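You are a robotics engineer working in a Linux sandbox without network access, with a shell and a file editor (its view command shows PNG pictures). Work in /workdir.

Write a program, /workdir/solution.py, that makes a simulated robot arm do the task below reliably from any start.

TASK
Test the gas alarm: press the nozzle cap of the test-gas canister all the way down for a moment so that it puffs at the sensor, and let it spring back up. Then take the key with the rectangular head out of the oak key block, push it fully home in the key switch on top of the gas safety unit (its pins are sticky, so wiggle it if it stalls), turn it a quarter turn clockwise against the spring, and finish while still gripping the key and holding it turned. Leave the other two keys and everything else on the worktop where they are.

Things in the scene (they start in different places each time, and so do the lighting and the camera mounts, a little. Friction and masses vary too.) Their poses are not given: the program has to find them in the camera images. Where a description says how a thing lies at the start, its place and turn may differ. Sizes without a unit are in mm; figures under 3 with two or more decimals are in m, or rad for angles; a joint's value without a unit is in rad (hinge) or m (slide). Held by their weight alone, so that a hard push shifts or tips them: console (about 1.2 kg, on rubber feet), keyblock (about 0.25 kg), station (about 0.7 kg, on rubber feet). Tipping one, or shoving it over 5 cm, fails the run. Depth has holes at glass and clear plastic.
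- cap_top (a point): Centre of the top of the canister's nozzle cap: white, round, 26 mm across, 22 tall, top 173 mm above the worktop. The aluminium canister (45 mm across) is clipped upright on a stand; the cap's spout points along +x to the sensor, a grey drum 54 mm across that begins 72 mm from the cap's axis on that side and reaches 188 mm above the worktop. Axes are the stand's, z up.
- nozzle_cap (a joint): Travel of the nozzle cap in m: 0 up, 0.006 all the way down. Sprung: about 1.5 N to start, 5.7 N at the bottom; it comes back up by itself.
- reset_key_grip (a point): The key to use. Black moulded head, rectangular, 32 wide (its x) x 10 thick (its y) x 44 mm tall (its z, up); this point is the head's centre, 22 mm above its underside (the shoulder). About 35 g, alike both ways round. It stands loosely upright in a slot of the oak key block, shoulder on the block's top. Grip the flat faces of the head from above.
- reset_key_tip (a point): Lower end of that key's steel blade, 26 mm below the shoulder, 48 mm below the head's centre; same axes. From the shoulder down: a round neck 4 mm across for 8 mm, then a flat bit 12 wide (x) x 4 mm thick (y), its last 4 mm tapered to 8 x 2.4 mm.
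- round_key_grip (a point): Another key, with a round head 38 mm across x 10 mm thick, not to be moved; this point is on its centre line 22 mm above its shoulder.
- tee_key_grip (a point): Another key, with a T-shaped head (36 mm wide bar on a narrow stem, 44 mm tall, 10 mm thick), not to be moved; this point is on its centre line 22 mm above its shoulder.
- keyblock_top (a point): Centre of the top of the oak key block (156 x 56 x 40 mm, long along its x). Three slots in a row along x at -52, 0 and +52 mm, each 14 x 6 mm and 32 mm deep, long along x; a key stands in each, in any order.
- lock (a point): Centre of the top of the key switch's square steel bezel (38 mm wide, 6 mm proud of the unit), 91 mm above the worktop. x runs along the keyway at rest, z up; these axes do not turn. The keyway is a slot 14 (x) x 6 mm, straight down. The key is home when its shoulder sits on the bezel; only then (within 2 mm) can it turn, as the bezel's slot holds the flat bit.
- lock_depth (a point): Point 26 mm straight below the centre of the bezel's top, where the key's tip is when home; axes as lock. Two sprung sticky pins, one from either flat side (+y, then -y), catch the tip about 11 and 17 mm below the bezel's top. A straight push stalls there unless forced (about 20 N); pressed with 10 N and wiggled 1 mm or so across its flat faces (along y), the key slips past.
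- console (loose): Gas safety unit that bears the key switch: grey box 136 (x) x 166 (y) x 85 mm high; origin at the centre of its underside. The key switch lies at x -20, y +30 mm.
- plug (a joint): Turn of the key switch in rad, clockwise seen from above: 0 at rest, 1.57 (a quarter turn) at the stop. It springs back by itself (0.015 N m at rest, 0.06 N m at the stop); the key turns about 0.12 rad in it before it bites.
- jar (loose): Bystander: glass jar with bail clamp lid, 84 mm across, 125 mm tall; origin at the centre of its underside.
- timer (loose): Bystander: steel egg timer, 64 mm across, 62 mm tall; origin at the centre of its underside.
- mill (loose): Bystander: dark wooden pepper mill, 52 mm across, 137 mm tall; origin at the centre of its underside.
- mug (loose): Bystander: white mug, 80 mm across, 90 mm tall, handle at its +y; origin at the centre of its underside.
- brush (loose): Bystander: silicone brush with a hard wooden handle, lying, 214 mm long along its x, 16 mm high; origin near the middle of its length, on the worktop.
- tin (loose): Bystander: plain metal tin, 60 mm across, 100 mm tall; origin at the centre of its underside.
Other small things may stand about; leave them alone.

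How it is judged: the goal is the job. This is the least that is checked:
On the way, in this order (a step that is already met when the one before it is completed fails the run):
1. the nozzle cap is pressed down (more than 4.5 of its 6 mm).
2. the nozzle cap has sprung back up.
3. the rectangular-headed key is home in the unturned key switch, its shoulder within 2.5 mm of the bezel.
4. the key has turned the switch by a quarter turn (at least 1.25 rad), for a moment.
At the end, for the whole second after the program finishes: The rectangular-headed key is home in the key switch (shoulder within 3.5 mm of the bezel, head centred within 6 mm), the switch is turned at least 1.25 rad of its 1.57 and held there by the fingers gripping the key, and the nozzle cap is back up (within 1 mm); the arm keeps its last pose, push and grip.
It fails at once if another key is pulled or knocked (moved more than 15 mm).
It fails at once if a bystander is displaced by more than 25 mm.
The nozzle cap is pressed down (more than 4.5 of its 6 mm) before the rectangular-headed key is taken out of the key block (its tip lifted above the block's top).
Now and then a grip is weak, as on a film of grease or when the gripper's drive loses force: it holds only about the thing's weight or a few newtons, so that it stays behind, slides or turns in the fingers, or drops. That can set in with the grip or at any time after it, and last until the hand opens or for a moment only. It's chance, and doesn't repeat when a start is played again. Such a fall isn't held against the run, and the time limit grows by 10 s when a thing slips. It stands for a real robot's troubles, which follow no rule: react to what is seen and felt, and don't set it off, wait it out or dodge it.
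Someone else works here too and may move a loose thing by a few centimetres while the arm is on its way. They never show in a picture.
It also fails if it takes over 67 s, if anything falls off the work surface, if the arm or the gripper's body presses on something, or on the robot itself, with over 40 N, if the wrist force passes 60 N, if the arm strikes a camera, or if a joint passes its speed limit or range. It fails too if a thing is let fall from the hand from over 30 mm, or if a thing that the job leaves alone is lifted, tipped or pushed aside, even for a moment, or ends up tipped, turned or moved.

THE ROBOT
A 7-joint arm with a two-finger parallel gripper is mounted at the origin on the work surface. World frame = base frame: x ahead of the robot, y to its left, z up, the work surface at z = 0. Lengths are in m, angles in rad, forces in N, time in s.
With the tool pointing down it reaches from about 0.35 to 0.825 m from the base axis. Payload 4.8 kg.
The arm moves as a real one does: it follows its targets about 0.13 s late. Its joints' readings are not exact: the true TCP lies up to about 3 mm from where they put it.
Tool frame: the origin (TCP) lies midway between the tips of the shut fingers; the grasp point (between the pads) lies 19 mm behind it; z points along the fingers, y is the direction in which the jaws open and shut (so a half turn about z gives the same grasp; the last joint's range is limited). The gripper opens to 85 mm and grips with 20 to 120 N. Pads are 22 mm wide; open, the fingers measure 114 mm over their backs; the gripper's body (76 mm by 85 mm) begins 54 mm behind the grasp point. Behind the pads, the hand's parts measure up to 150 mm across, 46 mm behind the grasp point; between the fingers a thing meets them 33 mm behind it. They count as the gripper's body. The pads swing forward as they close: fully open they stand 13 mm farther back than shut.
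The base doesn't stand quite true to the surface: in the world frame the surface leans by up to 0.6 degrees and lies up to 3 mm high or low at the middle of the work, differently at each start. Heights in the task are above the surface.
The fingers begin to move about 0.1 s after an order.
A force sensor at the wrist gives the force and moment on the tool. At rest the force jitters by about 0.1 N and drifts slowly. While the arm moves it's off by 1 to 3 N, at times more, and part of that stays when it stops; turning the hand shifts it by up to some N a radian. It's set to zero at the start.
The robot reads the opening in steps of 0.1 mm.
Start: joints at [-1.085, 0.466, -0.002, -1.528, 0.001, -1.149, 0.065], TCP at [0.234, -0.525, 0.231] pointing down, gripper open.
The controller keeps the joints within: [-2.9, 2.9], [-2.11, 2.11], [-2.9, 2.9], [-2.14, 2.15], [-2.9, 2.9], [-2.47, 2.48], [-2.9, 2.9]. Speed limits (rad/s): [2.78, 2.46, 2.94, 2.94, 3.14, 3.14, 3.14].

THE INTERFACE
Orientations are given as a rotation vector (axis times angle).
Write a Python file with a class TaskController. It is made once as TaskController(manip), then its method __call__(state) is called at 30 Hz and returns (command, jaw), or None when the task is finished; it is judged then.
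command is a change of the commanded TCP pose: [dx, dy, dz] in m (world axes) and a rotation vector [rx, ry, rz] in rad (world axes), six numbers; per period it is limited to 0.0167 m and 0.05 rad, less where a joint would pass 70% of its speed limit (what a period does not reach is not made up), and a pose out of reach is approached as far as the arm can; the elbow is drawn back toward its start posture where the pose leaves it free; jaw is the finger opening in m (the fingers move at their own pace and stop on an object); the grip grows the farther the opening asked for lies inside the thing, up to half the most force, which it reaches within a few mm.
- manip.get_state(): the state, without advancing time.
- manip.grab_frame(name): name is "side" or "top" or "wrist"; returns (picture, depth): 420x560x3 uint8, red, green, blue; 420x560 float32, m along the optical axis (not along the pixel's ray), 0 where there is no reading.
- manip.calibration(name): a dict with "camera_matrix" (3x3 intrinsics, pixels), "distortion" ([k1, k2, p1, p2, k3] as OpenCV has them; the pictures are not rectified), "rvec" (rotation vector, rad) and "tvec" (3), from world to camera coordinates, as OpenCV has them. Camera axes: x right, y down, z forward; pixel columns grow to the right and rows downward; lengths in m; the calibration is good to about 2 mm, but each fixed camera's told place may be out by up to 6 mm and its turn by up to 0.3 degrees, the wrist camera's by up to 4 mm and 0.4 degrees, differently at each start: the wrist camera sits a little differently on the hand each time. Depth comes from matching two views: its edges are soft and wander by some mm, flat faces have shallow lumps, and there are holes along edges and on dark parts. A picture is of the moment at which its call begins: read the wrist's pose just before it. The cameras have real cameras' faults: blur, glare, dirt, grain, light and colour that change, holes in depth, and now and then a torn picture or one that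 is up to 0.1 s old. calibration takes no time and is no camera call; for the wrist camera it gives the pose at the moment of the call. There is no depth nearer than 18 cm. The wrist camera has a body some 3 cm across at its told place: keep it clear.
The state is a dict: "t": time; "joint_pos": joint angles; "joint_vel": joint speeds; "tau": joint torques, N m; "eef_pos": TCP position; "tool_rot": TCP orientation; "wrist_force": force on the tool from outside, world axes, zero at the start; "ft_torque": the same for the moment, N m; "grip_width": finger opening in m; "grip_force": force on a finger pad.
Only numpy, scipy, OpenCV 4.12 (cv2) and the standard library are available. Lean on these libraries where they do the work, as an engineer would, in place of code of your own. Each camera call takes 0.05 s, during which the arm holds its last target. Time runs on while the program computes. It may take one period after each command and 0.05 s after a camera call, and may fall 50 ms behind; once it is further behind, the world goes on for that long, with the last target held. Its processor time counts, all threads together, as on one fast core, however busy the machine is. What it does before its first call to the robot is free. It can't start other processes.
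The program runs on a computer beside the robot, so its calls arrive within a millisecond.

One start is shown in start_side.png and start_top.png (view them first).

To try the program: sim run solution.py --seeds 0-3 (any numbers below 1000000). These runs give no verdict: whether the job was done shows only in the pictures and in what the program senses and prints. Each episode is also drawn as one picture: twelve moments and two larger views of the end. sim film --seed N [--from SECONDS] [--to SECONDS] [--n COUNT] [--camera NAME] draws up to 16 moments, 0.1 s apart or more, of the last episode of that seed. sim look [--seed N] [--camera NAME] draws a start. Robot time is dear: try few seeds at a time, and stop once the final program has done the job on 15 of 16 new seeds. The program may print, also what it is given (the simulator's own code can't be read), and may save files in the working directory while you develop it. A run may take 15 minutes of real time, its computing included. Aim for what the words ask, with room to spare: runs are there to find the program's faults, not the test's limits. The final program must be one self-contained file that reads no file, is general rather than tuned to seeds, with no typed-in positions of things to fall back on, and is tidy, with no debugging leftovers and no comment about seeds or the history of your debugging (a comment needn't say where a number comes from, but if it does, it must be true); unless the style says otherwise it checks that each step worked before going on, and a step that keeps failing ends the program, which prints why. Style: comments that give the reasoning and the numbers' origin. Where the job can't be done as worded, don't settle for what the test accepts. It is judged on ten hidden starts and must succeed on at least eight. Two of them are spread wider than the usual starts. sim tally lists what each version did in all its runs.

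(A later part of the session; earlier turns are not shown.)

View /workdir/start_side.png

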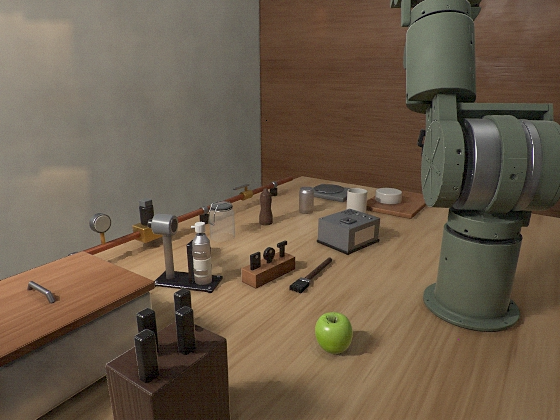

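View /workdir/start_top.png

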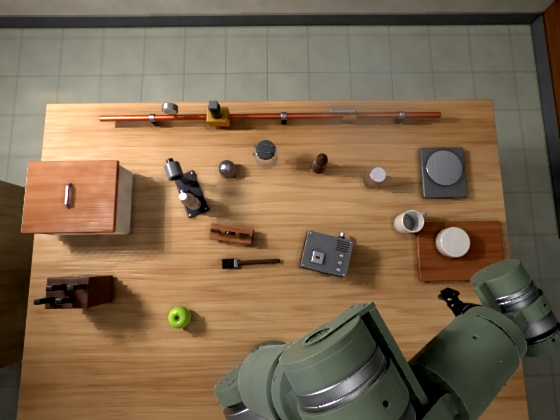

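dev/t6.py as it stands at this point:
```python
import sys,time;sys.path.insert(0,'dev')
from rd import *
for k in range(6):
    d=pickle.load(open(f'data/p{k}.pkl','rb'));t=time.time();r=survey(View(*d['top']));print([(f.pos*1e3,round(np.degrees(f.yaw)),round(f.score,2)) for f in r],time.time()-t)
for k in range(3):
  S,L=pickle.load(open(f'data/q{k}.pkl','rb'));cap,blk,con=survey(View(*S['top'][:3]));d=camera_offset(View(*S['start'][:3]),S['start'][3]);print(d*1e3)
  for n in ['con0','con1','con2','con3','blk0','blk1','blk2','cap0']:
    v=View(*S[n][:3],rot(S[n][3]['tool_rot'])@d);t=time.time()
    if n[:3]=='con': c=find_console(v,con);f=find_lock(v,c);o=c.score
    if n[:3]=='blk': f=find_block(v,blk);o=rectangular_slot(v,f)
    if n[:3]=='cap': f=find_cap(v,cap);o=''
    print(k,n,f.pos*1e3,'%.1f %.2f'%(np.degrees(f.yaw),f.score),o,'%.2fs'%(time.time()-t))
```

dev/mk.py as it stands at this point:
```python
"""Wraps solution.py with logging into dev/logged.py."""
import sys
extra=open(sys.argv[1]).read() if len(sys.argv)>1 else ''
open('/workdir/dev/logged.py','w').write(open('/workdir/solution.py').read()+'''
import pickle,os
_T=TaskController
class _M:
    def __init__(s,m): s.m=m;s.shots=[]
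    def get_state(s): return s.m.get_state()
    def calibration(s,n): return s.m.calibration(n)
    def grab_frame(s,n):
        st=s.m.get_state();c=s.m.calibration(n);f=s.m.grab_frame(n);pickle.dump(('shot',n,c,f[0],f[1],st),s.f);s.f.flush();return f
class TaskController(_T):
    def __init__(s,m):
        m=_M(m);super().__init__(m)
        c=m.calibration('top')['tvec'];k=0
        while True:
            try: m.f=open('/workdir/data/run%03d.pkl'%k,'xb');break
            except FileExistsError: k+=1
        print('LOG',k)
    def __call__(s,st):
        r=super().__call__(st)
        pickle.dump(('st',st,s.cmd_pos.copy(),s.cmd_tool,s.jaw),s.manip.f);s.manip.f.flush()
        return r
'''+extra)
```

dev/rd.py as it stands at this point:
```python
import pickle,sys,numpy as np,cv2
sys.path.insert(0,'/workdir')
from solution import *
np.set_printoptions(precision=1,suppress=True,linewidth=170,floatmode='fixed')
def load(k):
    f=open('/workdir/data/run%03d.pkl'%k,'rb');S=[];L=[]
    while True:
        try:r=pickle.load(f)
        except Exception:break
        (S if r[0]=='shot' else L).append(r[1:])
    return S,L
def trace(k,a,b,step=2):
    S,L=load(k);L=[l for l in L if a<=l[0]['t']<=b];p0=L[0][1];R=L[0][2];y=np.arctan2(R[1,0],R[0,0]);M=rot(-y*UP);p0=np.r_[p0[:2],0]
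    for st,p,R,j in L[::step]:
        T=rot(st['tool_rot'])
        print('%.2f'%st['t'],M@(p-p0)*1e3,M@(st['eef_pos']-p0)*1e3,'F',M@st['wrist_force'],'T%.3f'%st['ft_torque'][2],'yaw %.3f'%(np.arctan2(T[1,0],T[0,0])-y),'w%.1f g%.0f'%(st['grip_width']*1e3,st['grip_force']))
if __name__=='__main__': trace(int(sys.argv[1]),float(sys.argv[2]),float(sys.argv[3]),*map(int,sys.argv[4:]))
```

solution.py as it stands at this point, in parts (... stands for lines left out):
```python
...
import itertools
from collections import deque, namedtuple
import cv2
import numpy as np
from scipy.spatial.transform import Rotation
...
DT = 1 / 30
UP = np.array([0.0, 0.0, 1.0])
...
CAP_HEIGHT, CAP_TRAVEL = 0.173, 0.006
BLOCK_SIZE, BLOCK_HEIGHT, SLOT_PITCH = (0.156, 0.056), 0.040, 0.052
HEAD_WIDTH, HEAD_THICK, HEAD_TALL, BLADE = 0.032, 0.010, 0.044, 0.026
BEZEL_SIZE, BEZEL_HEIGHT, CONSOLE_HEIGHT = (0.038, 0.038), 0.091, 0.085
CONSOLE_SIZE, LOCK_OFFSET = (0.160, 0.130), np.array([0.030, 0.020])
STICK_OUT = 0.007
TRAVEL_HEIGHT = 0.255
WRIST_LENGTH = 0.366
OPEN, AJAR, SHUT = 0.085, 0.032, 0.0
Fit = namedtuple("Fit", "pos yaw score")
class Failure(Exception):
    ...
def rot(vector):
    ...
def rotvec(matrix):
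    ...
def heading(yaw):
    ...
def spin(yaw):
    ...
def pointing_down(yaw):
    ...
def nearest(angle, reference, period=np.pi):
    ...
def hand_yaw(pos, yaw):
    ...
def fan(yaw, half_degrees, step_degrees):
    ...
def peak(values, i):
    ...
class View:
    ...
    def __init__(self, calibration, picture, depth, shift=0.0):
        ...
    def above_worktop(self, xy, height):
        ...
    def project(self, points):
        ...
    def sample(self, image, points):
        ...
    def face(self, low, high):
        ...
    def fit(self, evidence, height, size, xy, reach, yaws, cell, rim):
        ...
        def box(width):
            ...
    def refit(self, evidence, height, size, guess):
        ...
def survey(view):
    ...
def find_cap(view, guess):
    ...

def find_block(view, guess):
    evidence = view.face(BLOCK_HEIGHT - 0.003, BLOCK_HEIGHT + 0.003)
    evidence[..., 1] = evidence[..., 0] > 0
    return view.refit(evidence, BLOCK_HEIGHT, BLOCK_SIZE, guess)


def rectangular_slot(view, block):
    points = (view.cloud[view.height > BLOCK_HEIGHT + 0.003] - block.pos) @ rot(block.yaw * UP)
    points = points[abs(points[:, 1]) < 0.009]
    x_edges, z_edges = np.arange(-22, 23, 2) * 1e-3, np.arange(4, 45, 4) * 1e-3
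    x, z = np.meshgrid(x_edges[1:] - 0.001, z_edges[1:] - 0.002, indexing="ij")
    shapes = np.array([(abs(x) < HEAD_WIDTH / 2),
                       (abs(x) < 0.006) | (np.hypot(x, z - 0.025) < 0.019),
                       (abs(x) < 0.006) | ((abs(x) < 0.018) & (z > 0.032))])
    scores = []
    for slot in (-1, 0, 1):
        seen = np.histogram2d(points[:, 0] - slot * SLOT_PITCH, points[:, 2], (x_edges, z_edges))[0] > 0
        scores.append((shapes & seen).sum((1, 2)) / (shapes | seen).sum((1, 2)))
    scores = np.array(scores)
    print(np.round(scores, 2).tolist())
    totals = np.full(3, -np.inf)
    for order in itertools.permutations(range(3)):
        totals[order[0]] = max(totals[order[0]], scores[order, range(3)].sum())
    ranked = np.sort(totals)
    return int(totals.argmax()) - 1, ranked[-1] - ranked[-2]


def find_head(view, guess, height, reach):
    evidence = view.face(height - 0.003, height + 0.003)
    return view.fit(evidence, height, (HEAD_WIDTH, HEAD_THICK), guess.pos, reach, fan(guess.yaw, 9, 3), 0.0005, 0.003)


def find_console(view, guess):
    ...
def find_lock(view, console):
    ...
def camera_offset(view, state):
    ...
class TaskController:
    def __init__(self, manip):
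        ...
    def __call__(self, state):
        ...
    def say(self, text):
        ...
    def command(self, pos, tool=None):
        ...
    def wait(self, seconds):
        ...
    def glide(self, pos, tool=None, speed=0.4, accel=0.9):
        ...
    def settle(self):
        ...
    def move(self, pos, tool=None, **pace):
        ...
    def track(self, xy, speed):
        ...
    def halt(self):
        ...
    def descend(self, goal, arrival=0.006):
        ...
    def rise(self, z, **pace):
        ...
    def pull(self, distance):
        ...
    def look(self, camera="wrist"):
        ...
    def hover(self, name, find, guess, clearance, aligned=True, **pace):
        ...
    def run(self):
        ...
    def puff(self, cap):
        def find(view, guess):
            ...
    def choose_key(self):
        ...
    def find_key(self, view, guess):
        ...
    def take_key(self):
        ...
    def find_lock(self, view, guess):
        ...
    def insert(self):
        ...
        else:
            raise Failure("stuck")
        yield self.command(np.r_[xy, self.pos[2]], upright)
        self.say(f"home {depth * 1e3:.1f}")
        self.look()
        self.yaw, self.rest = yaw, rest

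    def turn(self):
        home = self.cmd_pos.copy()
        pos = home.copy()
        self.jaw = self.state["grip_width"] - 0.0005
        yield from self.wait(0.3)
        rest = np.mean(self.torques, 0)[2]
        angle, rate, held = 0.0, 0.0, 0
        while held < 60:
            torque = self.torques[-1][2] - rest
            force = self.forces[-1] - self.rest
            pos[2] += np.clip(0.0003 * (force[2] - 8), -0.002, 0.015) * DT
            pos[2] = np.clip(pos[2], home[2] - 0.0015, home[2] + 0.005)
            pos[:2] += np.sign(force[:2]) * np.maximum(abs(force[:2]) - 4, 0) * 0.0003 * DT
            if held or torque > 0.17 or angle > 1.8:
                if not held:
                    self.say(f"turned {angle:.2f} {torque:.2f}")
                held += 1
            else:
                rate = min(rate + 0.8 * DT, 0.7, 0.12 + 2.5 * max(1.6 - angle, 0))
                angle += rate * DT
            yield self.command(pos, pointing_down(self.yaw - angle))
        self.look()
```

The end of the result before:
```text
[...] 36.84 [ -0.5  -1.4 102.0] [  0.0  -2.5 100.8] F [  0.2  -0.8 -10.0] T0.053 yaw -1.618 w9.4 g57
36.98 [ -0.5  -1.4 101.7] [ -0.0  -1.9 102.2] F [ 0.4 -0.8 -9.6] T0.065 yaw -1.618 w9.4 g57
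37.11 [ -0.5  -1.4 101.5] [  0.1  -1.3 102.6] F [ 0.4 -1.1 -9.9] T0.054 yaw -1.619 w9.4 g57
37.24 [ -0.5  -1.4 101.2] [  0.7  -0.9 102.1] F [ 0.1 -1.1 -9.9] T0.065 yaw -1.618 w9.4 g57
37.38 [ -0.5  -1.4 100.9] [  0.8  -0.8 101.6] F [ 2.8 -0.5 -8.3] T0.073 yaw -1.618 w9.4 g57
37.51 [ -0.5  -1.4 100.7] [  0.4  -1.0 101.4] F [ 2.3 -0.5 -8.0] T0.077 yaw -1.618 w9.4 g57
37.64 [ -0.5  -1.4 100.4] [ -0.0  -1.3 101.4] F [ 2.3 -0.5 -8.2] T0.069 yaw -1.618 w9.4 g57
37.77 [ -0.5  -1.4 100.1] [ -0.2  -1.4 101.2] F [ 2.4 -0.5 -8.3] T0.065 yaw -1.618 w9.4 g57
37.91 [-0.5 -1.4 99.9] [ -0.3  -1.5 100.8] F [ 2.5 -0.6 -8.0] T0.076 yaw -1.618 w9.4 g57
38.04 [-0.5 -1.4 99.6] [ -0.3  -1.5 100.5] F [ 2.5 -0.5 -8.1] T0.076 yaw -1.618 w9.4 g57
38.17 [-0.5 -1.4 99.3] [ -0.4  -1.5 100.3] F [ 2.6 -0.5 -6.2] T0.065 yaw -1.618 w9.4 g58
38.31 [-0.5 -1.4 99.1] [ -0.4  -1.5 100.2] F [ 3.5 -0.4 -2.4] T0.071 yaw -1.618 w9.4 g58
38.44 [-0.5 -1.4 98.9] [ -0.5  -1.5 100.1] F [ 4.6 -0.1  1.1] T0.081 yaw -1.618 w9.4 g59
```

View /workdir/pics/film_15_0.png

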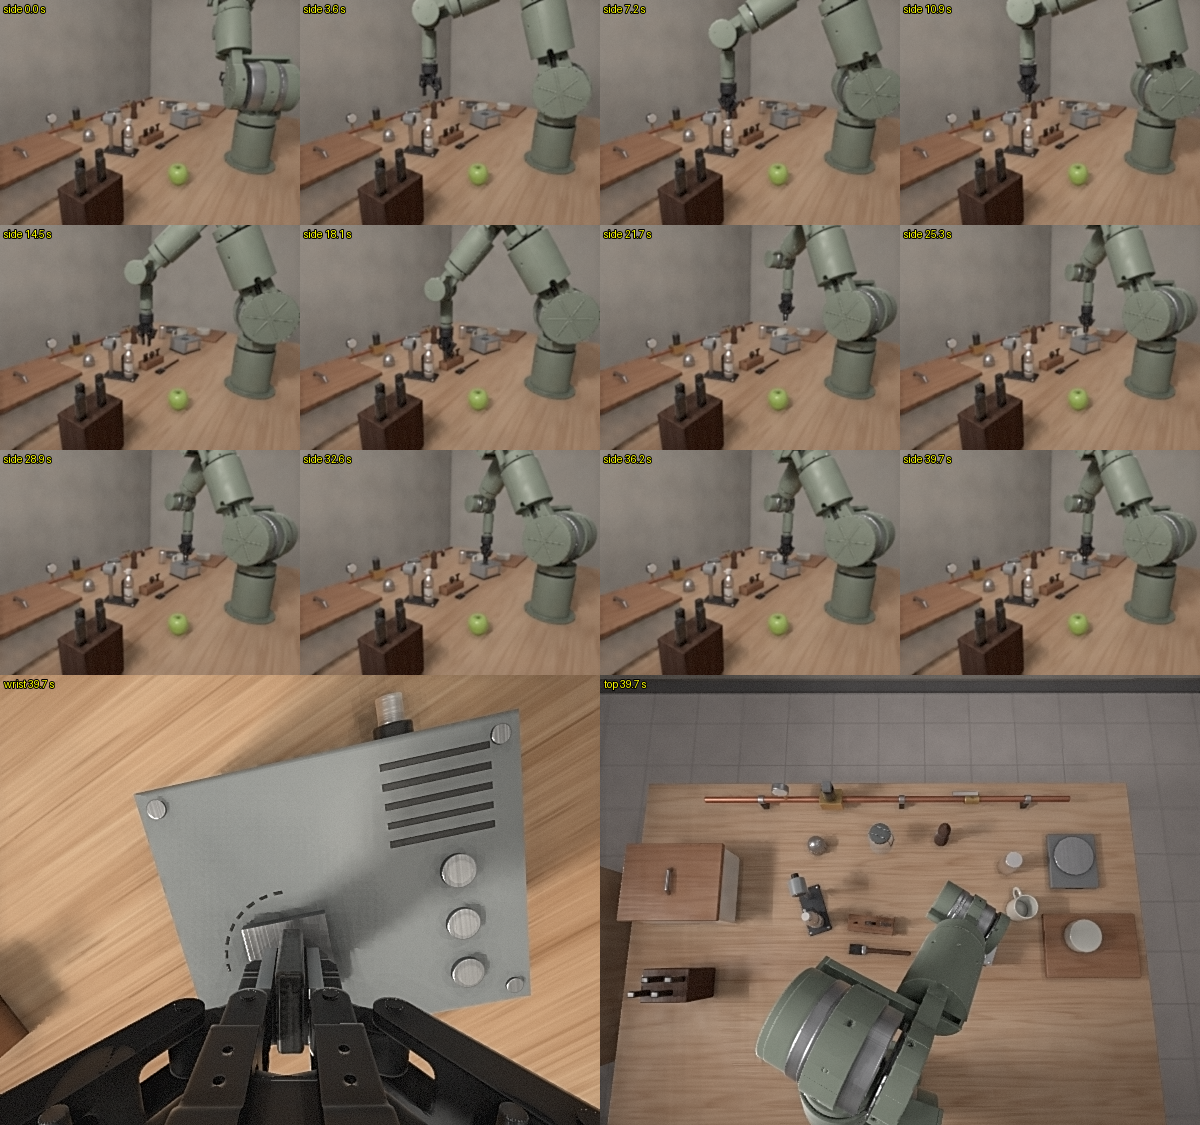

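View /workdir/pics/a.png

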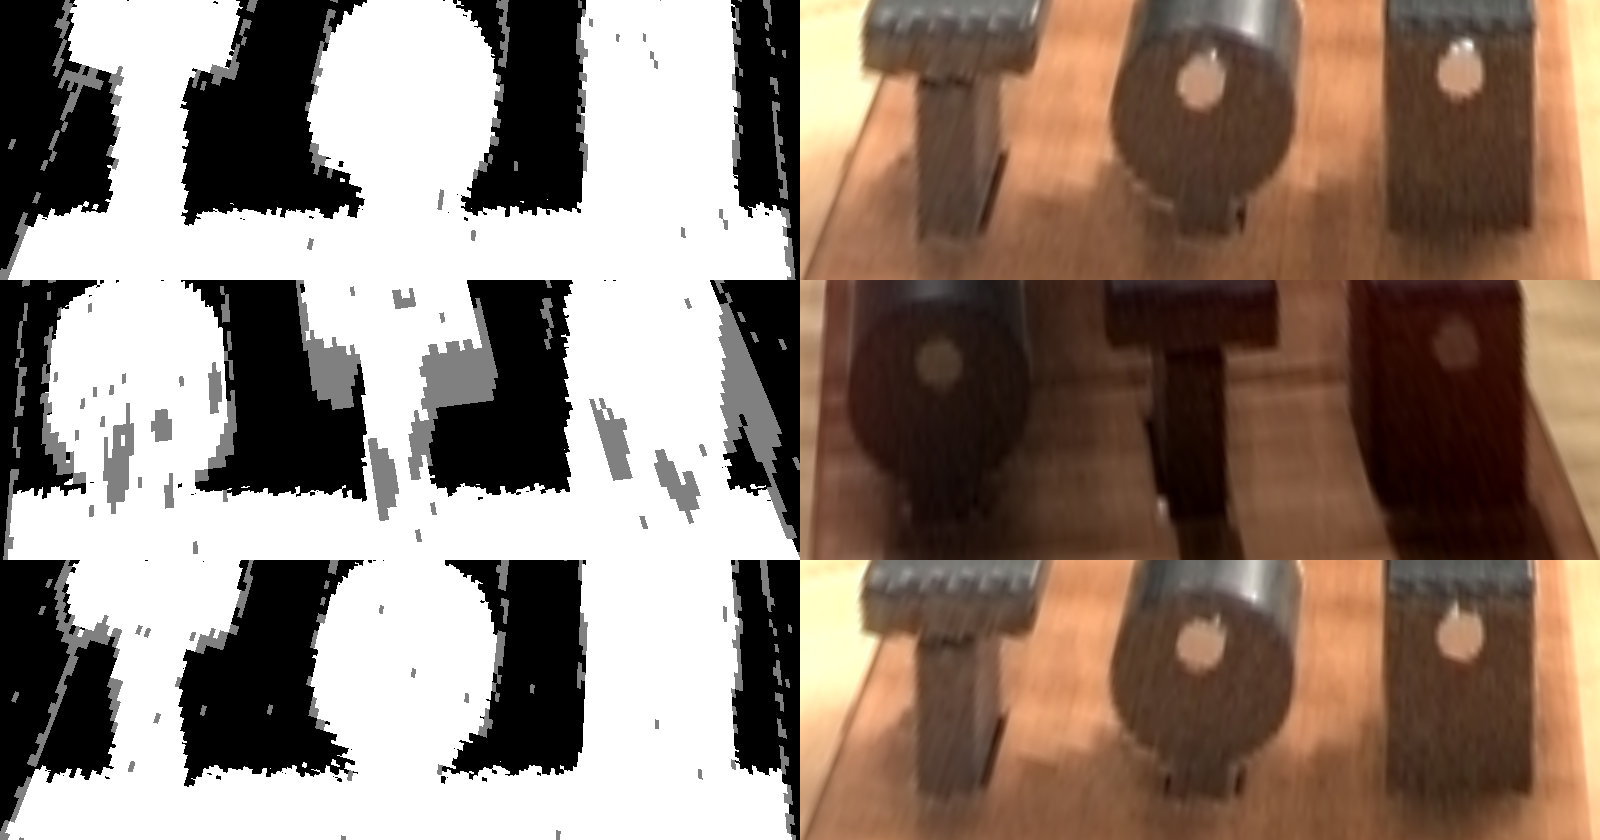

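```bash
cd /workdir; python3 - <<'E'
s=open('solution.py').read()
a=s.index("def rectangular_slot");b=s.index("def find_head")
s=s[:a]+'''def open_corners(view, shoulder, yaw):
    x, y, z = np.mgrid[-14:15, -3:4:2, 3:44].reshape(3, -1)
    corners = np.c_[x, y, z][(abs(x) > 8) & (np.hypot(x, z - 25) > 20)] * 1e-3
    points = shoulder + corners @ rot(yaw * UP).T
    measured = cv2.remap(view.depth, view.project(points[None]), None, cv2.INTER_NEAREST)[0]
    beyond = measured - (points - view.origin) @ view.R[:, 2]
    return (beyond > 0.003).sum() / max((measured > 0).sum(), 1)


def rectangular_slot(view, block):
    gaps = [open_corners(view, block.pos + slot * SLOT_PITCH * heading(block.yaw), block.yaw) for slot in (-1, 0, 1)]
    print(np.round(gaps, 2))
    least, second, _ = sorted(gaps)
    return int(np.argmin(gaps)) - 1, second - least


'''+s[b:]
a=s.index("    def turn(self)")
s=s[:a]+'''    def turn(self):
        pos = self.cmd_pos.copy()
        self.jaw = 0.0102
        yield from self.wait(0.5)
        rest = np.mean(self.torques, 0)[2]
        angle, rate, held = 0.0, 0.0, 0
        while held < 150:
            torque = self.torques[-1][2] - rest
            force = self.forces[-1] - self.rest
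            pos[:2] += np.sign(force[:2]) * np.maximum(abs(force[:2]) - 4, 0) * 0.0003 * DT
            if held or torque > 0.13 or angle > 1.8:
                if not held:
                    self.say(f"turned {angle:.2f} {torque:.2f}")
                held += 1
                if held > 45:
                    self.jaw = 0.0096 - 0.0004 * ((held - 45) // 20)
            else:
                rate = min(rate + 0.8 * DT, 0.7, 0.12 + 2.5 * max(1.62 - angle, 0))
                angle += rate * DT
            yield self.command(pos, pointing_down(self.yaw - angle))
        self.look()
'''
open('solution.py','w').write(s)
E
cat > dev/t10.py <<'E'
import sys,time;sys.path.insert(0,'dev')
from rd import *
np.set_printoptions(precision=2)
for k,i in ((0,5),(0,6),(1,5),(2,4),(3,5)):
  S,L=load(k);cap,blk,con=survey(View(*S[1][1:4]));d=camera_offset(View(*S[0][1:4]),S[0][4])
  v=View(*S[i][1:4],rot(S[i][4]['tool_rot'])@d);b=find_block(v,blk);print(rectangular_slot(v,b))
E
python3 dev/t10.py; sed -i 's/precision=1,/precision=2,/' dev/t6.py; python3 dev/t6.py | grep -B1 blk[01]; python3 dev/mk.py; sim run dev/logged.py --seeds 2-3 | grep -v Fit.pos=array..0......,
```

```text
[0.32 0.66 0.00]
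(1, np.float64(0.31607629427792916))
[0.29 0.65 0.02]
(1, np.float64(0.2670640834575261))
[0.61 0.32 0.00]
(1, np.float64(0.32225063938618925))
[0.57 0.33 0.02]
(1, np.float64(0.30711256434329376))
[0.29 0.67 0.00]
(1, np.float64(0.28354700854700854))
[0.3 0.0 0.1]
0 blk0 [642.8  44.2  39.8] 58.5 0.64 (0, np.float64(0.15104166666666666)) 0.04s
[0.6 0.0 0.3]
0 blk1 [642.4  46.6  40.4] 58.5 0.54 (0, np.float64(0.2671969696969697)) 0.04s
--
[0.2 0.1 0.0]
1 blk0 [491.7  53.8  41.5] 83.8 0.63 (1, np.float64(0.11450381679389313)) 0.05s
[0.4 0.2 0.0]
1 blk1 [491.4  55.4  41.1] 83.9 0.57 (1, np.float64(0.16473988439306358)) 0.05s
--
[0.2 0.0 0.0]
2 blk0 [637.5 140.0  37.5] -86.6 0.61 (0, np.float64(0.0)) 0.04s
[0.3 0.6 0.0]
2 blk1 [635.9 141.6  37.0] -86.8 0.53 (1, np.float64(0.27718796413444086)) 0.04s
seed 2: ran (29.26 s, 0.14 s of it while the program computed)
  peaks (forces smoothed over 0.04 s; joint_speed as a share of its limit): {'wrist_N': 23.73, 'joint_speed': 0.24}; upsets: ['console was moved 19 mm at 25.7 s']
  printed:
    LOG 4
    Fit(pos=array([0.40907653, 0.21912772, 0.17890569]), yaw=0.0, score=np.float64(0.9309873512445078)) Fit(pos=array([0.64910725, 0.0473357 , 0.04575063]), yaw=np.float64(1.007852092475551), score=0.7293764352798462) Fit(pos=array([ 0.42585223, -0.36947205,  0.0866815 ]), yaw=np.float64(1.2980905453178162), score=0.8091794848442078)
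      4.5 s  nozzle cap [403.2 216.3 174.1] 57.7 0.71 d [-5.8 -2.9 -4.8]
      5.8 s  nozzle cap [403.4 216.5 174.3] 57.7 0.74 d [0.2 0.2 0.2]
     10.3 s  cap travel 6.0 at -6.0
    [0.59 0.   0.19]
     14.1 s  block Fit(pos=array([0.64303516, 0.0449891 , 0.04138585]), yaw=np.float64(1.022068703842288), score=0.5345972776412964) slot 0 margin 0.19
    head 0.6241520643234253 0.7798120379447937 [1.6644866  0.17100649] 0.6844725608825684
     15.7 s  key [643.6  45.7  40.4] 58.3 0.78 d [ 0.6  0.7 -1. ]
     19.3 s  gripped 0.0094 61.0 [ 0.18635727 -0.090188    6.9611469 ]
    lock [[-0.3, 0.0], [0.0, -0.1], [0.2, 0.3]]
     24.2 s  key switch [ 406.6 -342.1   88.3] 74.2 0.72 d [-19.3  27.4  -4.4]
    lock [[0.0, 0.9], [0.4, -0.3], [-0.1, 0.0]]
     25.1 s  key switch [ 406.8 -341.4   88.4] 74.3 0.73 d [0.3 0.7 0.1]
     27.6 s  mouth [ 0.03207349 -0.01296341  1.95051949]
    Giving up at 28.0 s: depth 0.00025829787001074855
seed 3: ran (43.25 s, 0.13 s of it while the program computed)
  peaks (forces smoothed over 0.04 s; joint_speed as a share of its limit): {'wrist_N': 16.13, 'joint_speed': 0.22}; upsets: ['console was moved 25 mm at 1.9 s']
  printed:
    LOG 5
    Fit(pos=array([0.53169863, 0.31583127, 0.16843285]), yaw=0.0, score=np.float64(0.9012502518808015)) Fit(pos=array([0.54796715, 0.14604539, 0.0356714 ]), yaw=np.float64(1.504485613022741), score=0.7231532335281372) Fit(pos=array([ 0.62743822, -0.24346164,  0.08161203]), yaw=np.float64(1.3962028979044483), score=0.7939821481704712)
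      4.6 s  nozzle cap [532.3 321.1 171.1] 86.2 0.74 d [0.7 5.3 2.6]
      5.3 s  nozzle cap [532.3 321.3 171.2] 86.2 0.65 d [-0.1  0.2  0.2]
      9.7 s  cap travel 6.4 at -5.0
    [0.44 0.67 0.  ]
     13.1 s  block Fit(pos=array([0.54781021, 0.14444142, 0.03783784]), yaw=np.float64(1.4912873570061473), score=0.5563573241233826) slot 1 margin 0.44
    head 0.5190056562423706 0.7637447118759155 [0.09660699 0.38258213] 0.4813685417175289
     14.5 s  key [551.1 200.1  37.9] 85.0 0.76 d [-0.8  3.8  0.1]
     18.1 s  gripped 0.0094 59.0 [-0.36796022 -0.14663693  6.94016786]
    lock [[-0.3, 0.4], [0.0, -0.4], [0.0, 0.0]]
     23.1 s  key switch [ 597.8 -188.4   88.2] 81.6 0.76 d [-29.7  55.1   0.6]
    lock [[0.0, 0.8], [-0.2, -0.0], [0.1, 0.0]]
     24.2 s  key switch [ 598.3 -187.8   88.4] 81.8 0.73 d [0.6 0.6 0.2]
     26.6 s  mouth [0.07952347 0.01292203 1.94581639]
     31.8 s  home 25.8
     36.9 s  turned 1.80 0.12
seed 2 drawn, picture: /workdir/pics/film_17_2.png
seed 3 drawn, picture: /workdir/pics/film_17_3.png
2 run
```

```bash
cd /workdir; python3 dev/rd.py 5 31.6 43 4; python3 dev/rd.py 4 25 28.1 4
```

```text
31.62 [ 0.0  0.0 94.8] [ 0.3 -0.2 96.0] F [-0.2  3.5  0.2] T0.005 yaw 0.000 w9.4 g59
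31.75 [ 0.0  0.0 95.5] [ 0.3 -0.1 95.5] F [0.4 2.8 7.9] T0.015 yaw 0.000 w9.4 g60
31.93 [ 0.0  0.0 95.5] [ 0.3 -0.0 95.4] F [-0.3  0.3  0.1] T0.003 yaw 0.000 w10.1 g0
32.07 [ 0.0  0.0 95.5] [ 0.3 -0.1 95.5] F [-0.1 -0.0 -0.2] T0.008 yaw 0.000 w10.2 g0
32.20 [ 0.0  0.0 95.5] [ 0.3 -0.0 95.4] F [-0.2  0.1 -0.2] T0.004 yaw 0.000 w10.2 g0
32.33 [ 0.0  0.0 95.5] [ 0.3 -0.1 95.5] F [-0.2  0.1 -0.2] T-0.005 yaw 0.000 w10.2 g0
32.47 [ 0.0  0.0 95.5] [ 0.3 -0.1 95.4] F [-0.2  0.2 -0.0] T-0.004 yaw -0.003 w10.2 g0
32.60 [ 0.0  0.0 95.5] [-0.2  0.1 95.5] F [-0.7 -0.3 -0.2] T0.007 yaw -0.016 w10.2 g0
32.73 [ 0.0 -0.0 95.5] [-2.4  1.1 96.0] F [ 1.1 -3.7 -1.1] T0.017 yaw -0.044 w10.2 g4
32.87 [ 0.0 -0.0 95.5] [-1.8  1.9 95.8] F [-1.6 -4.7  4.0] T0.029 yaw -0.087 w10.2 g5
33.00 [ 0.0 -0.0 95.5] [-1.6  1.6 95.6] F [-1.0 -1.6  3.4] T0.031 yaw -0.143 w10.2 g2
33.13 [ 0.0 -0.0 95.5] [-1.4  1.7 95.3] F [-0.7 -1.5  4.8] T0.037 yaw -0.214 w10.2 g2
33.27 [ 0.0 -0.0 95.5] [-1.4  1.8 95.2] F [-0.1 -1.6  3.1] T0.032 yaw -0.298 w10.2 g2
33.40 [ 0.0 -0.0 95.5] [-1.4  2.0 95.2] F [-0.5 -1.8  3.2] T0.042 yaw -0.390 w10.2 g2
33.53 [ 0.0 -0.0 95.5] [-1.5  2.1 95.1] F [-0.8 -1.1  5.1] T0.047 yaw -0.483 w10.2 g2
33.67 [ 0.0 -0.0 95.5] [-1.5  2.1 95.1] F [ 0.9 -1.0  3.7] T0.056 yaw -0.576 w10.2 g2
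33.80 [ 0.0 -0.0 95.5] [-1.4  2.3 95.1] F [1.2 0.8 5.1] T0.060 yaw -0.670 w10.2 g3
33.93 [ 0.0 -0.0 95.5] [-1.3  2.4 95.1] F [1.9 1.9 5.4] T0.071 yaw -0.763 w10.2 g3
34.07 [ 0.0 -0.0 95.5] [-1.2  2.5 95.1] F [2.1 1.7 7.1] T0.084 yaw -0.856 w10.2 g4
34.20 [ 0.0 -0.0 95.5] [-1.1  2.6 95.1] F [2.6 2.5 7.9] T0.075 yaw -0.950 w10.2 g5
34.33 [ 0.0 -0.0 95.5] [-1.0  2.7 95.1] F [4.0 2.9 8.1] T0.091 yaw -1.043 w10.2 g5
34.47 [ 0.0 -0.0 95.5] [-0.9  2.8 95.1] F [4.8 4.5 9.6] T0.090 yaw -1.136 w10.2 g6
34.60 [ 0.1 -0.0 95.5] [-0.7  2.8 95.1] F [ 5.7  4.8 10.4] T0.079 yaw -1.230 w10.2 g7
34.73 [ 0.2 -0.0 95.5] [-0.5  2.8 95.1] F [5.8 4.7 9.8] T0.096 yaw -1.323 w10.2 g7
34.87 [ 0.4  0.0 95.5] [-0.3  2.8 95.1] F [ 6.9  4.7 11.6] T0.098 yaw -1.413 w10.2 g8
35.00 [ 0.5  0.0 95.5] [-0.1  2.7 95.0] F [ 7.7  4.5 13.6] T0.095 yaw -1.486 w10.2 g8
35.13 [ 0.7  0.1 95.5] [ 0.0  2.6 95.0] F [ 7.4  3.8 12.8] T0.097 yaw -1.539 w10.2 g8
35.27 [ 0.9  0.1 95.5] [ 0.0  2.6 95.0] F [ 8.2  3.8 12.7] T0.108 yaw -1.579 w10.2 g8
35.40 [ 1.0  0.1 95.5] [ 0.8  2.4 94.8] F [0.5 2.3 4.5] T0.061 yaw -1.608 w10.2 g3
35.53 [ 1.0  0.1 95.5] [ 1.5  1.9 94.3] F [-4.8  3.8  8.5] T0.074 yaw -1.625 w10.2 g5
35.67 [ 0.9  0.1 95.5] [ 1.5  1.5 93.6] F [-5.8  2.9  9.1] T0.075 yaw -1.642 w10.2 g6
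35.80 [ 0.9  0.2 95.5] [ 1.6  0.7 93.7] F [-3.6  3.1 -0.1] T0.088 yaw -1.658 w10.2 g5
35.93 [ 0.9  0.2 95.5] [ 2.3  0.7 93.7] F [-2.5 -1.2 -0.8] T0.059 yaw -1.672 w10.2 g3
36.07 [ 0.9  0.2 95.5] [ 2.2  0.8 94.4] F [-2.4 -0.8 -3.7] T0.064 yaw -1.688 w10.2 g3
36.20 [ 0.9  0.2 95.5] [ 1.8  0.6 95.9] F [ 0.6  0.6 -6.8] T0.073 yaw -1.705 w10.2 g3
36.33 [ 0.9  0.2 95.5] [ 1.6  0.4 96.3] F [ 1.7  0.7 -6.9] T0.075 yaw -1.721 w10.2 g4
36.47 [ 0.9  0.2 95.5] [ 1.4  0.2 96.2] F [ 2.4  1.5 -1.2] T0.080 yaw -1.736 w10.2 g4
36.60 [ 0.9  0.2 95.5] [ 1.3  0.2 96.1] F [ 3.6  1.9 -0.6] T0.081 yaw -1.752 w10.2 g4
36.73 [ 0.9  0.2 95.5] [ 1.3  0.2 96.2] F [ 4.1  1.5 -1.7] T0.090 yaw -1.768 w10.2 g4
36.87 [ 0.9  0.2 95.5] [ 1.3  0.2 96.2] F [ 4.8  1.9 -1.4] T0.115 yaw -1.784 w10.2 g5
37.00 [ 1.0  0.2 95.5] [ 1.3  0.2 96.2] F [ 5.1  1.7 -0.6] T0.132 yaw -1.798 w10.2 g6
37.13 [ 1.1  0.2 95.5] [ 1.3  0.1 96.1] F [5.1 1.5 0.4] T0.146 yaw -1.802 w10.2 g6
37.27 [ 1.1  0.2 95.5] [ 1.4  0.2 96.2] F [ 4.7  1.2 -1.6] T0.136 yaw -1.802 w10.2 g6
37.40 [ 1.2  0.2 95.5] [ 1.4  0.2 96.2] F [ 5.1  1.0 -1.8] T0.143 yaw -1.803 w10.2 g6
37.53 [ 1.2  0.2 95.5] [ 1.4  0.2 96.2] F [ 5.0  1.0 -1.7] T0.139 yaw -1.803 w10.2 g6
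37.67 [ 1.3  0.2 95.5] [ 1.4  0.2 96.2] F [ 4.9  0.8 -1.9] T0.149 yaw -1.803 w10.2 g6
37.80 [ 1.3  0.2 95.5] [ 1.4  0.2 96.2] F [ 5.0  0.7 -2.0] T0.134 yaw -1.803 w10.2 g6
37.93 [ 1.4  0.2 95.5] [ 1.4  0.2 96.2] F [ 4.9  0.4 -2.3] T0.137 yaw -1.803 w10.2 g6
38.07 [ 1.4  0.2 95.5] [ 1.4  0.2 96.2] F [ 4.6  0.1 -2.6] T0.122 yaw -1.803 w10.2 g6
38.20 [ 1.4  0.3 95.5] [ 1.4  0.2 96.2] F [ 4.5  0.0 -2.7] T0.135 yaw -1.803 w10.2 g6
38.33 [ 1.5  0.3 95.5] [ 1.5  0.2 96.2] F [ 4.4 -0.2 -3.0] T0.127 yaw -1.803 w10.2 g6
38.47 [ 1.5  0.3 95.5] [ 1.5  0.2 96.2] F [ 4.2 -0.3 -3.1] T0.122 yaw -1.803 w10.2 g6
38.60 [ 1.5  0.3 95.5] [ 1.4  0.2 96.2] F [ 4.0 -0.7 -3.6] T0.147 yaw -1.803 w9.9 g14
38.73 [ 1.5  0.3 95.5] [ 1.4  0.2 96.2] F [ 3.6 -0.8 -3.7] T0.141 yaw -1.803 w9.9 g14
38.87 [ 1.5  0.3 95.5] [ 1.5  0.2 96.2] F [ 3.3 -1.0 -4.0] T0.147 yaw -1.803 w9.9 g14
39.00 [ 1.5  0.3 95.5] [ 1.5  0.2 96.2] F [ 3.1 -1.0 -4.0] T0.136 yaw -1.803 w9.9 g14
39.13 [ 1.5  0.3 95.5] [ 1.5  0.2 96.2] F [ 3.1 -1.3 -4.0] T0.143 yaw -1.803 w9.9 g14
39.27 [ 1.5  0.3 95.5] [ 1.5  0.2 96.2] F [ 3.1 -1.3 -4.0] T0.140 yaw -1.803 w9.7 g24
39.40 [ 1.5  0.3 95.5] [ 1.5  0.2 96.2] F [ 3.0 -1.3 -3.8] T0.148 yaw -1.803 w9.7 g24
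39.53 [ 1.5  0.3 95.5] [ 1.5  0.2 96.2] F [ 3.0 -1.3 -3.8] T0.140 yaw -1.803 w9.7 g24
39.67 [ 1.5  0.3 95.5] [ 1.5  0.2 96.2] F [ 3.0 -1.4 -3.8] T0.147 yaw -1.803 w9.7 g24
39.80 [ 1.5  0.3 95.5] [ 1.5  0.2 96.2] F [ 2.9 -1.6 -3.8] T0.134 yaw -1.803 w9.7 g24
39.93 [ 1.5  0.3 95.5] [ 1.5  0.2 96.2] F [ 3.0 -1.4 -3.5] T0.161 yaw -1.803 w9.6 g36
40.07 [ 1.5  0.3 95.5] [ 1.5  0.2 96.2] F [ 3.0 -1.5 -3.2] T0.160 yaw -1.803 w9.6 g36
40.20 [ 1.5  0.3 95.5] [ 1.5  0.2 96.2] F [ 2.9 -1.5 -3.1] T0.147 yaw -1.803 w9.6 g36
40.33 [ 1.5  0.3 95.5] [ 1.5  0.2 96.2] F [ 3.0 -1.8 -3.1] T0.159 yaw -1.803 w9.6 g36
40.47 [ 1.5  0.3 95.5] [ 1.5  0.2 96.2] F [ 3.0 -1.8 -3.1] T0.145 yaw -1.803 w9.6 g36
40.60 [ 1.5  0.3 95.5] [ 1.5  0.2 96.2] F [ 3.0 -1.6 -2.8] T0.145 yaw -1.803 w9.5 g49
40.73 [ 1.5  0.3 95.5] [ 1.5  0.2 96.2] F [ 3.0 -1.8 -2.4] T0.144 yaw -1.803 w9.5 g49
40.87 [ 1.5  0.3 95.5] [ 1.6  0.2 96.2] F [ 3.1 -1.8 -2.3] T0.146 yaw -1.803 w9.5 g49
41.00 [ 1.5  0.3 95.5] [ 1.6  0.2 96.2] F [ 3.1 -1.9 -2.1] T0.141 yaw -1.803 w9.5 g49
41.13 [ 1.5  0.3 95.5] [ 1.6  0.2 96.2] F [ 3.2 -1.9 -2.0] T0.143 yaw -1.803 w9.5 g49
41.27 [ 1.5  0.3 95.5] [ 1.5  0.2 96.2] F [ 3.1 -1.9 -1.7] T0.144 yaw -1.803 w9.4 g58
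41.40 [ 1.5  0.3 95.5] [ 1.6  0.2 96.2] F [ 3.3 -1.8 -1.5] T0.153 yaw -1.803 w9.4 g58
41.53 [ 1.5  0.3 95.5] [ 1.6  0.2 96.2] F [ 3.3 -1.8 -1.3] T0.144 yaw -1.803 w9.4 g58
41.67 [ 1.5  0.3 95.5] [ 1.6  0.2 96.2] F [ 3.2 -1.9 -1.2] T0.145 yaw -1.803 w9.4 g58
41.80 [ 1.5  0.3 95.5] [ 1.6  0.2 96.2] F [ 3.3 -2.1 -1.1] T0.143 yaw -1.803 w9.4 g58
25.01 [  0.0   0.0 203.3] [  0.2  -0.2 206.5] F [ 0.6  0.5 -0.5] T-0.004 yaw 0.001 w9.4 g58
25.14 [  0.0   0.0 203.3] [  0.1  -0.4 206.5] F [ 0.4  0.3 -0.4] T0.000 yaw 0.001 w9.4 g58
25.32 [  0.8  -0.1 200.5] [  0.0  -0.1 205.0] F [-0.0  0.7 -0.9] T-0.004 yaw 0.000 w9.4 g58
25.46 [  0.8  -0.1 193.3] [ -0.1  -1.3 202.8] F [-0.1  0.7 -0.2] T-0.006 yaw -0.000 w9.4 g58
25.59 [  0.8  -0.1 184.0] [  0.6  -0.9 196.1] F [0.3 0.6 0.4] T-0.002 yaw -0.000 w9.4 g58
25.73 [  0.8  -0.1 174.6] [  1.1   0.3 186.0] F [-0.1  0.8  0.6] T-0.005 yaw -0.001 w9.4 g58
25.86 [  0.8  -0.1 165.3] [  1.2   0.7 175.9] F [-0.3  0.2 -0.6] T-0.007 yaw -0.001 w9.4 g58
25.99 [  0.8  -0.1 156.0] [  1.1   0.4 166.7] F [-0.1  0.0 -0.9] T0.008 yaw -0.000 w9.4 g58
26.12 [  0.8  -0.1 147.1] [  1.0   0.1 157.8] F [-0.2  1.1 -0.1] T-0.010 yaw -0.000 w9.4 g58
26.26 [  0.8  -0.1 140.4] [  1.0   0.2 149.0] F [-0.4  0.9 -0.5] T-0.001 yaw 0.000 w9.4 g58
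26.39 [  0.8  -0.1 135.5] [  1.0   0.4 141.6] F [ 0.0  0.6 -0.7] T-0.009 yaw 0.000 w9.4 g58
26.52 [  0.8  -0.1 131.9] [  0.9   0.2 136.5] F [ 0.0  0.2 -0.4] T-0.005 yaw 0.000 w9.4 g58
26.66 [  0.8  -0.1 129.2] [  0.8  -0.1 133.1] F [ 0.5  0.3 -0.2] T-0.001 yaw 0.001 w9.4 g58
26.79 [  0.8  -0.1 127.2] [  0.7  -0.3 130.5] F [-0.1  0.3  0.3] T0.004 yaw 0.001 w9.4 g58
26.93 [  0.8  -0.1 125.7] [  0.7  -0.2 128.4] F [-0.0  0.9 -0.6] T-0.008 yaw 0.001 w9.4 g58
27.06 [  0.8  -0.1 124.7] [  0.8  -0.1 126.7] F [ 0.4  0.4 -0.4] T0.006 yaw 0.001 w9.4 g58
27.19 [  0.8  -0.1 123.8] [  0.8  -0.1 125.5] F [ 0.0  0.2 -0.7] T-0.006 yaw 0.001 w9.4 g58
27.32 [  0.8  -0.1 123.0] [  0.8  -0.1 124.7] F [ 0.1  0.5 -0.4] T0.001 yaw 0.001 w9.4 g58
27.46 [  0.8  -0.1 122.2] [  0.8  -0.1 123.9] F [-0.1  0.5 -0.5] T-0.001 yaw 0.001 w9.4 g58
27.59 [  0.8  -0.1 121.4] [  0.8  -0.1 123.1] F [-0.2  0.5 -0.3] T0.004 yaw 0.001 w9.4 g58
27.73 [  0.8  -0.1 120.6] [  0.8  -0.0 122.2] F [ 0.4  0.4 -0.1] T0.005 yaw 0.001 w9.4 g58
27.86 [  0.8   0.7 119.9] [  0.8  -0.0 121.4] F [0.4 0.8 4.0] T-0.012 yaw 0.001 w9.4 g59
```

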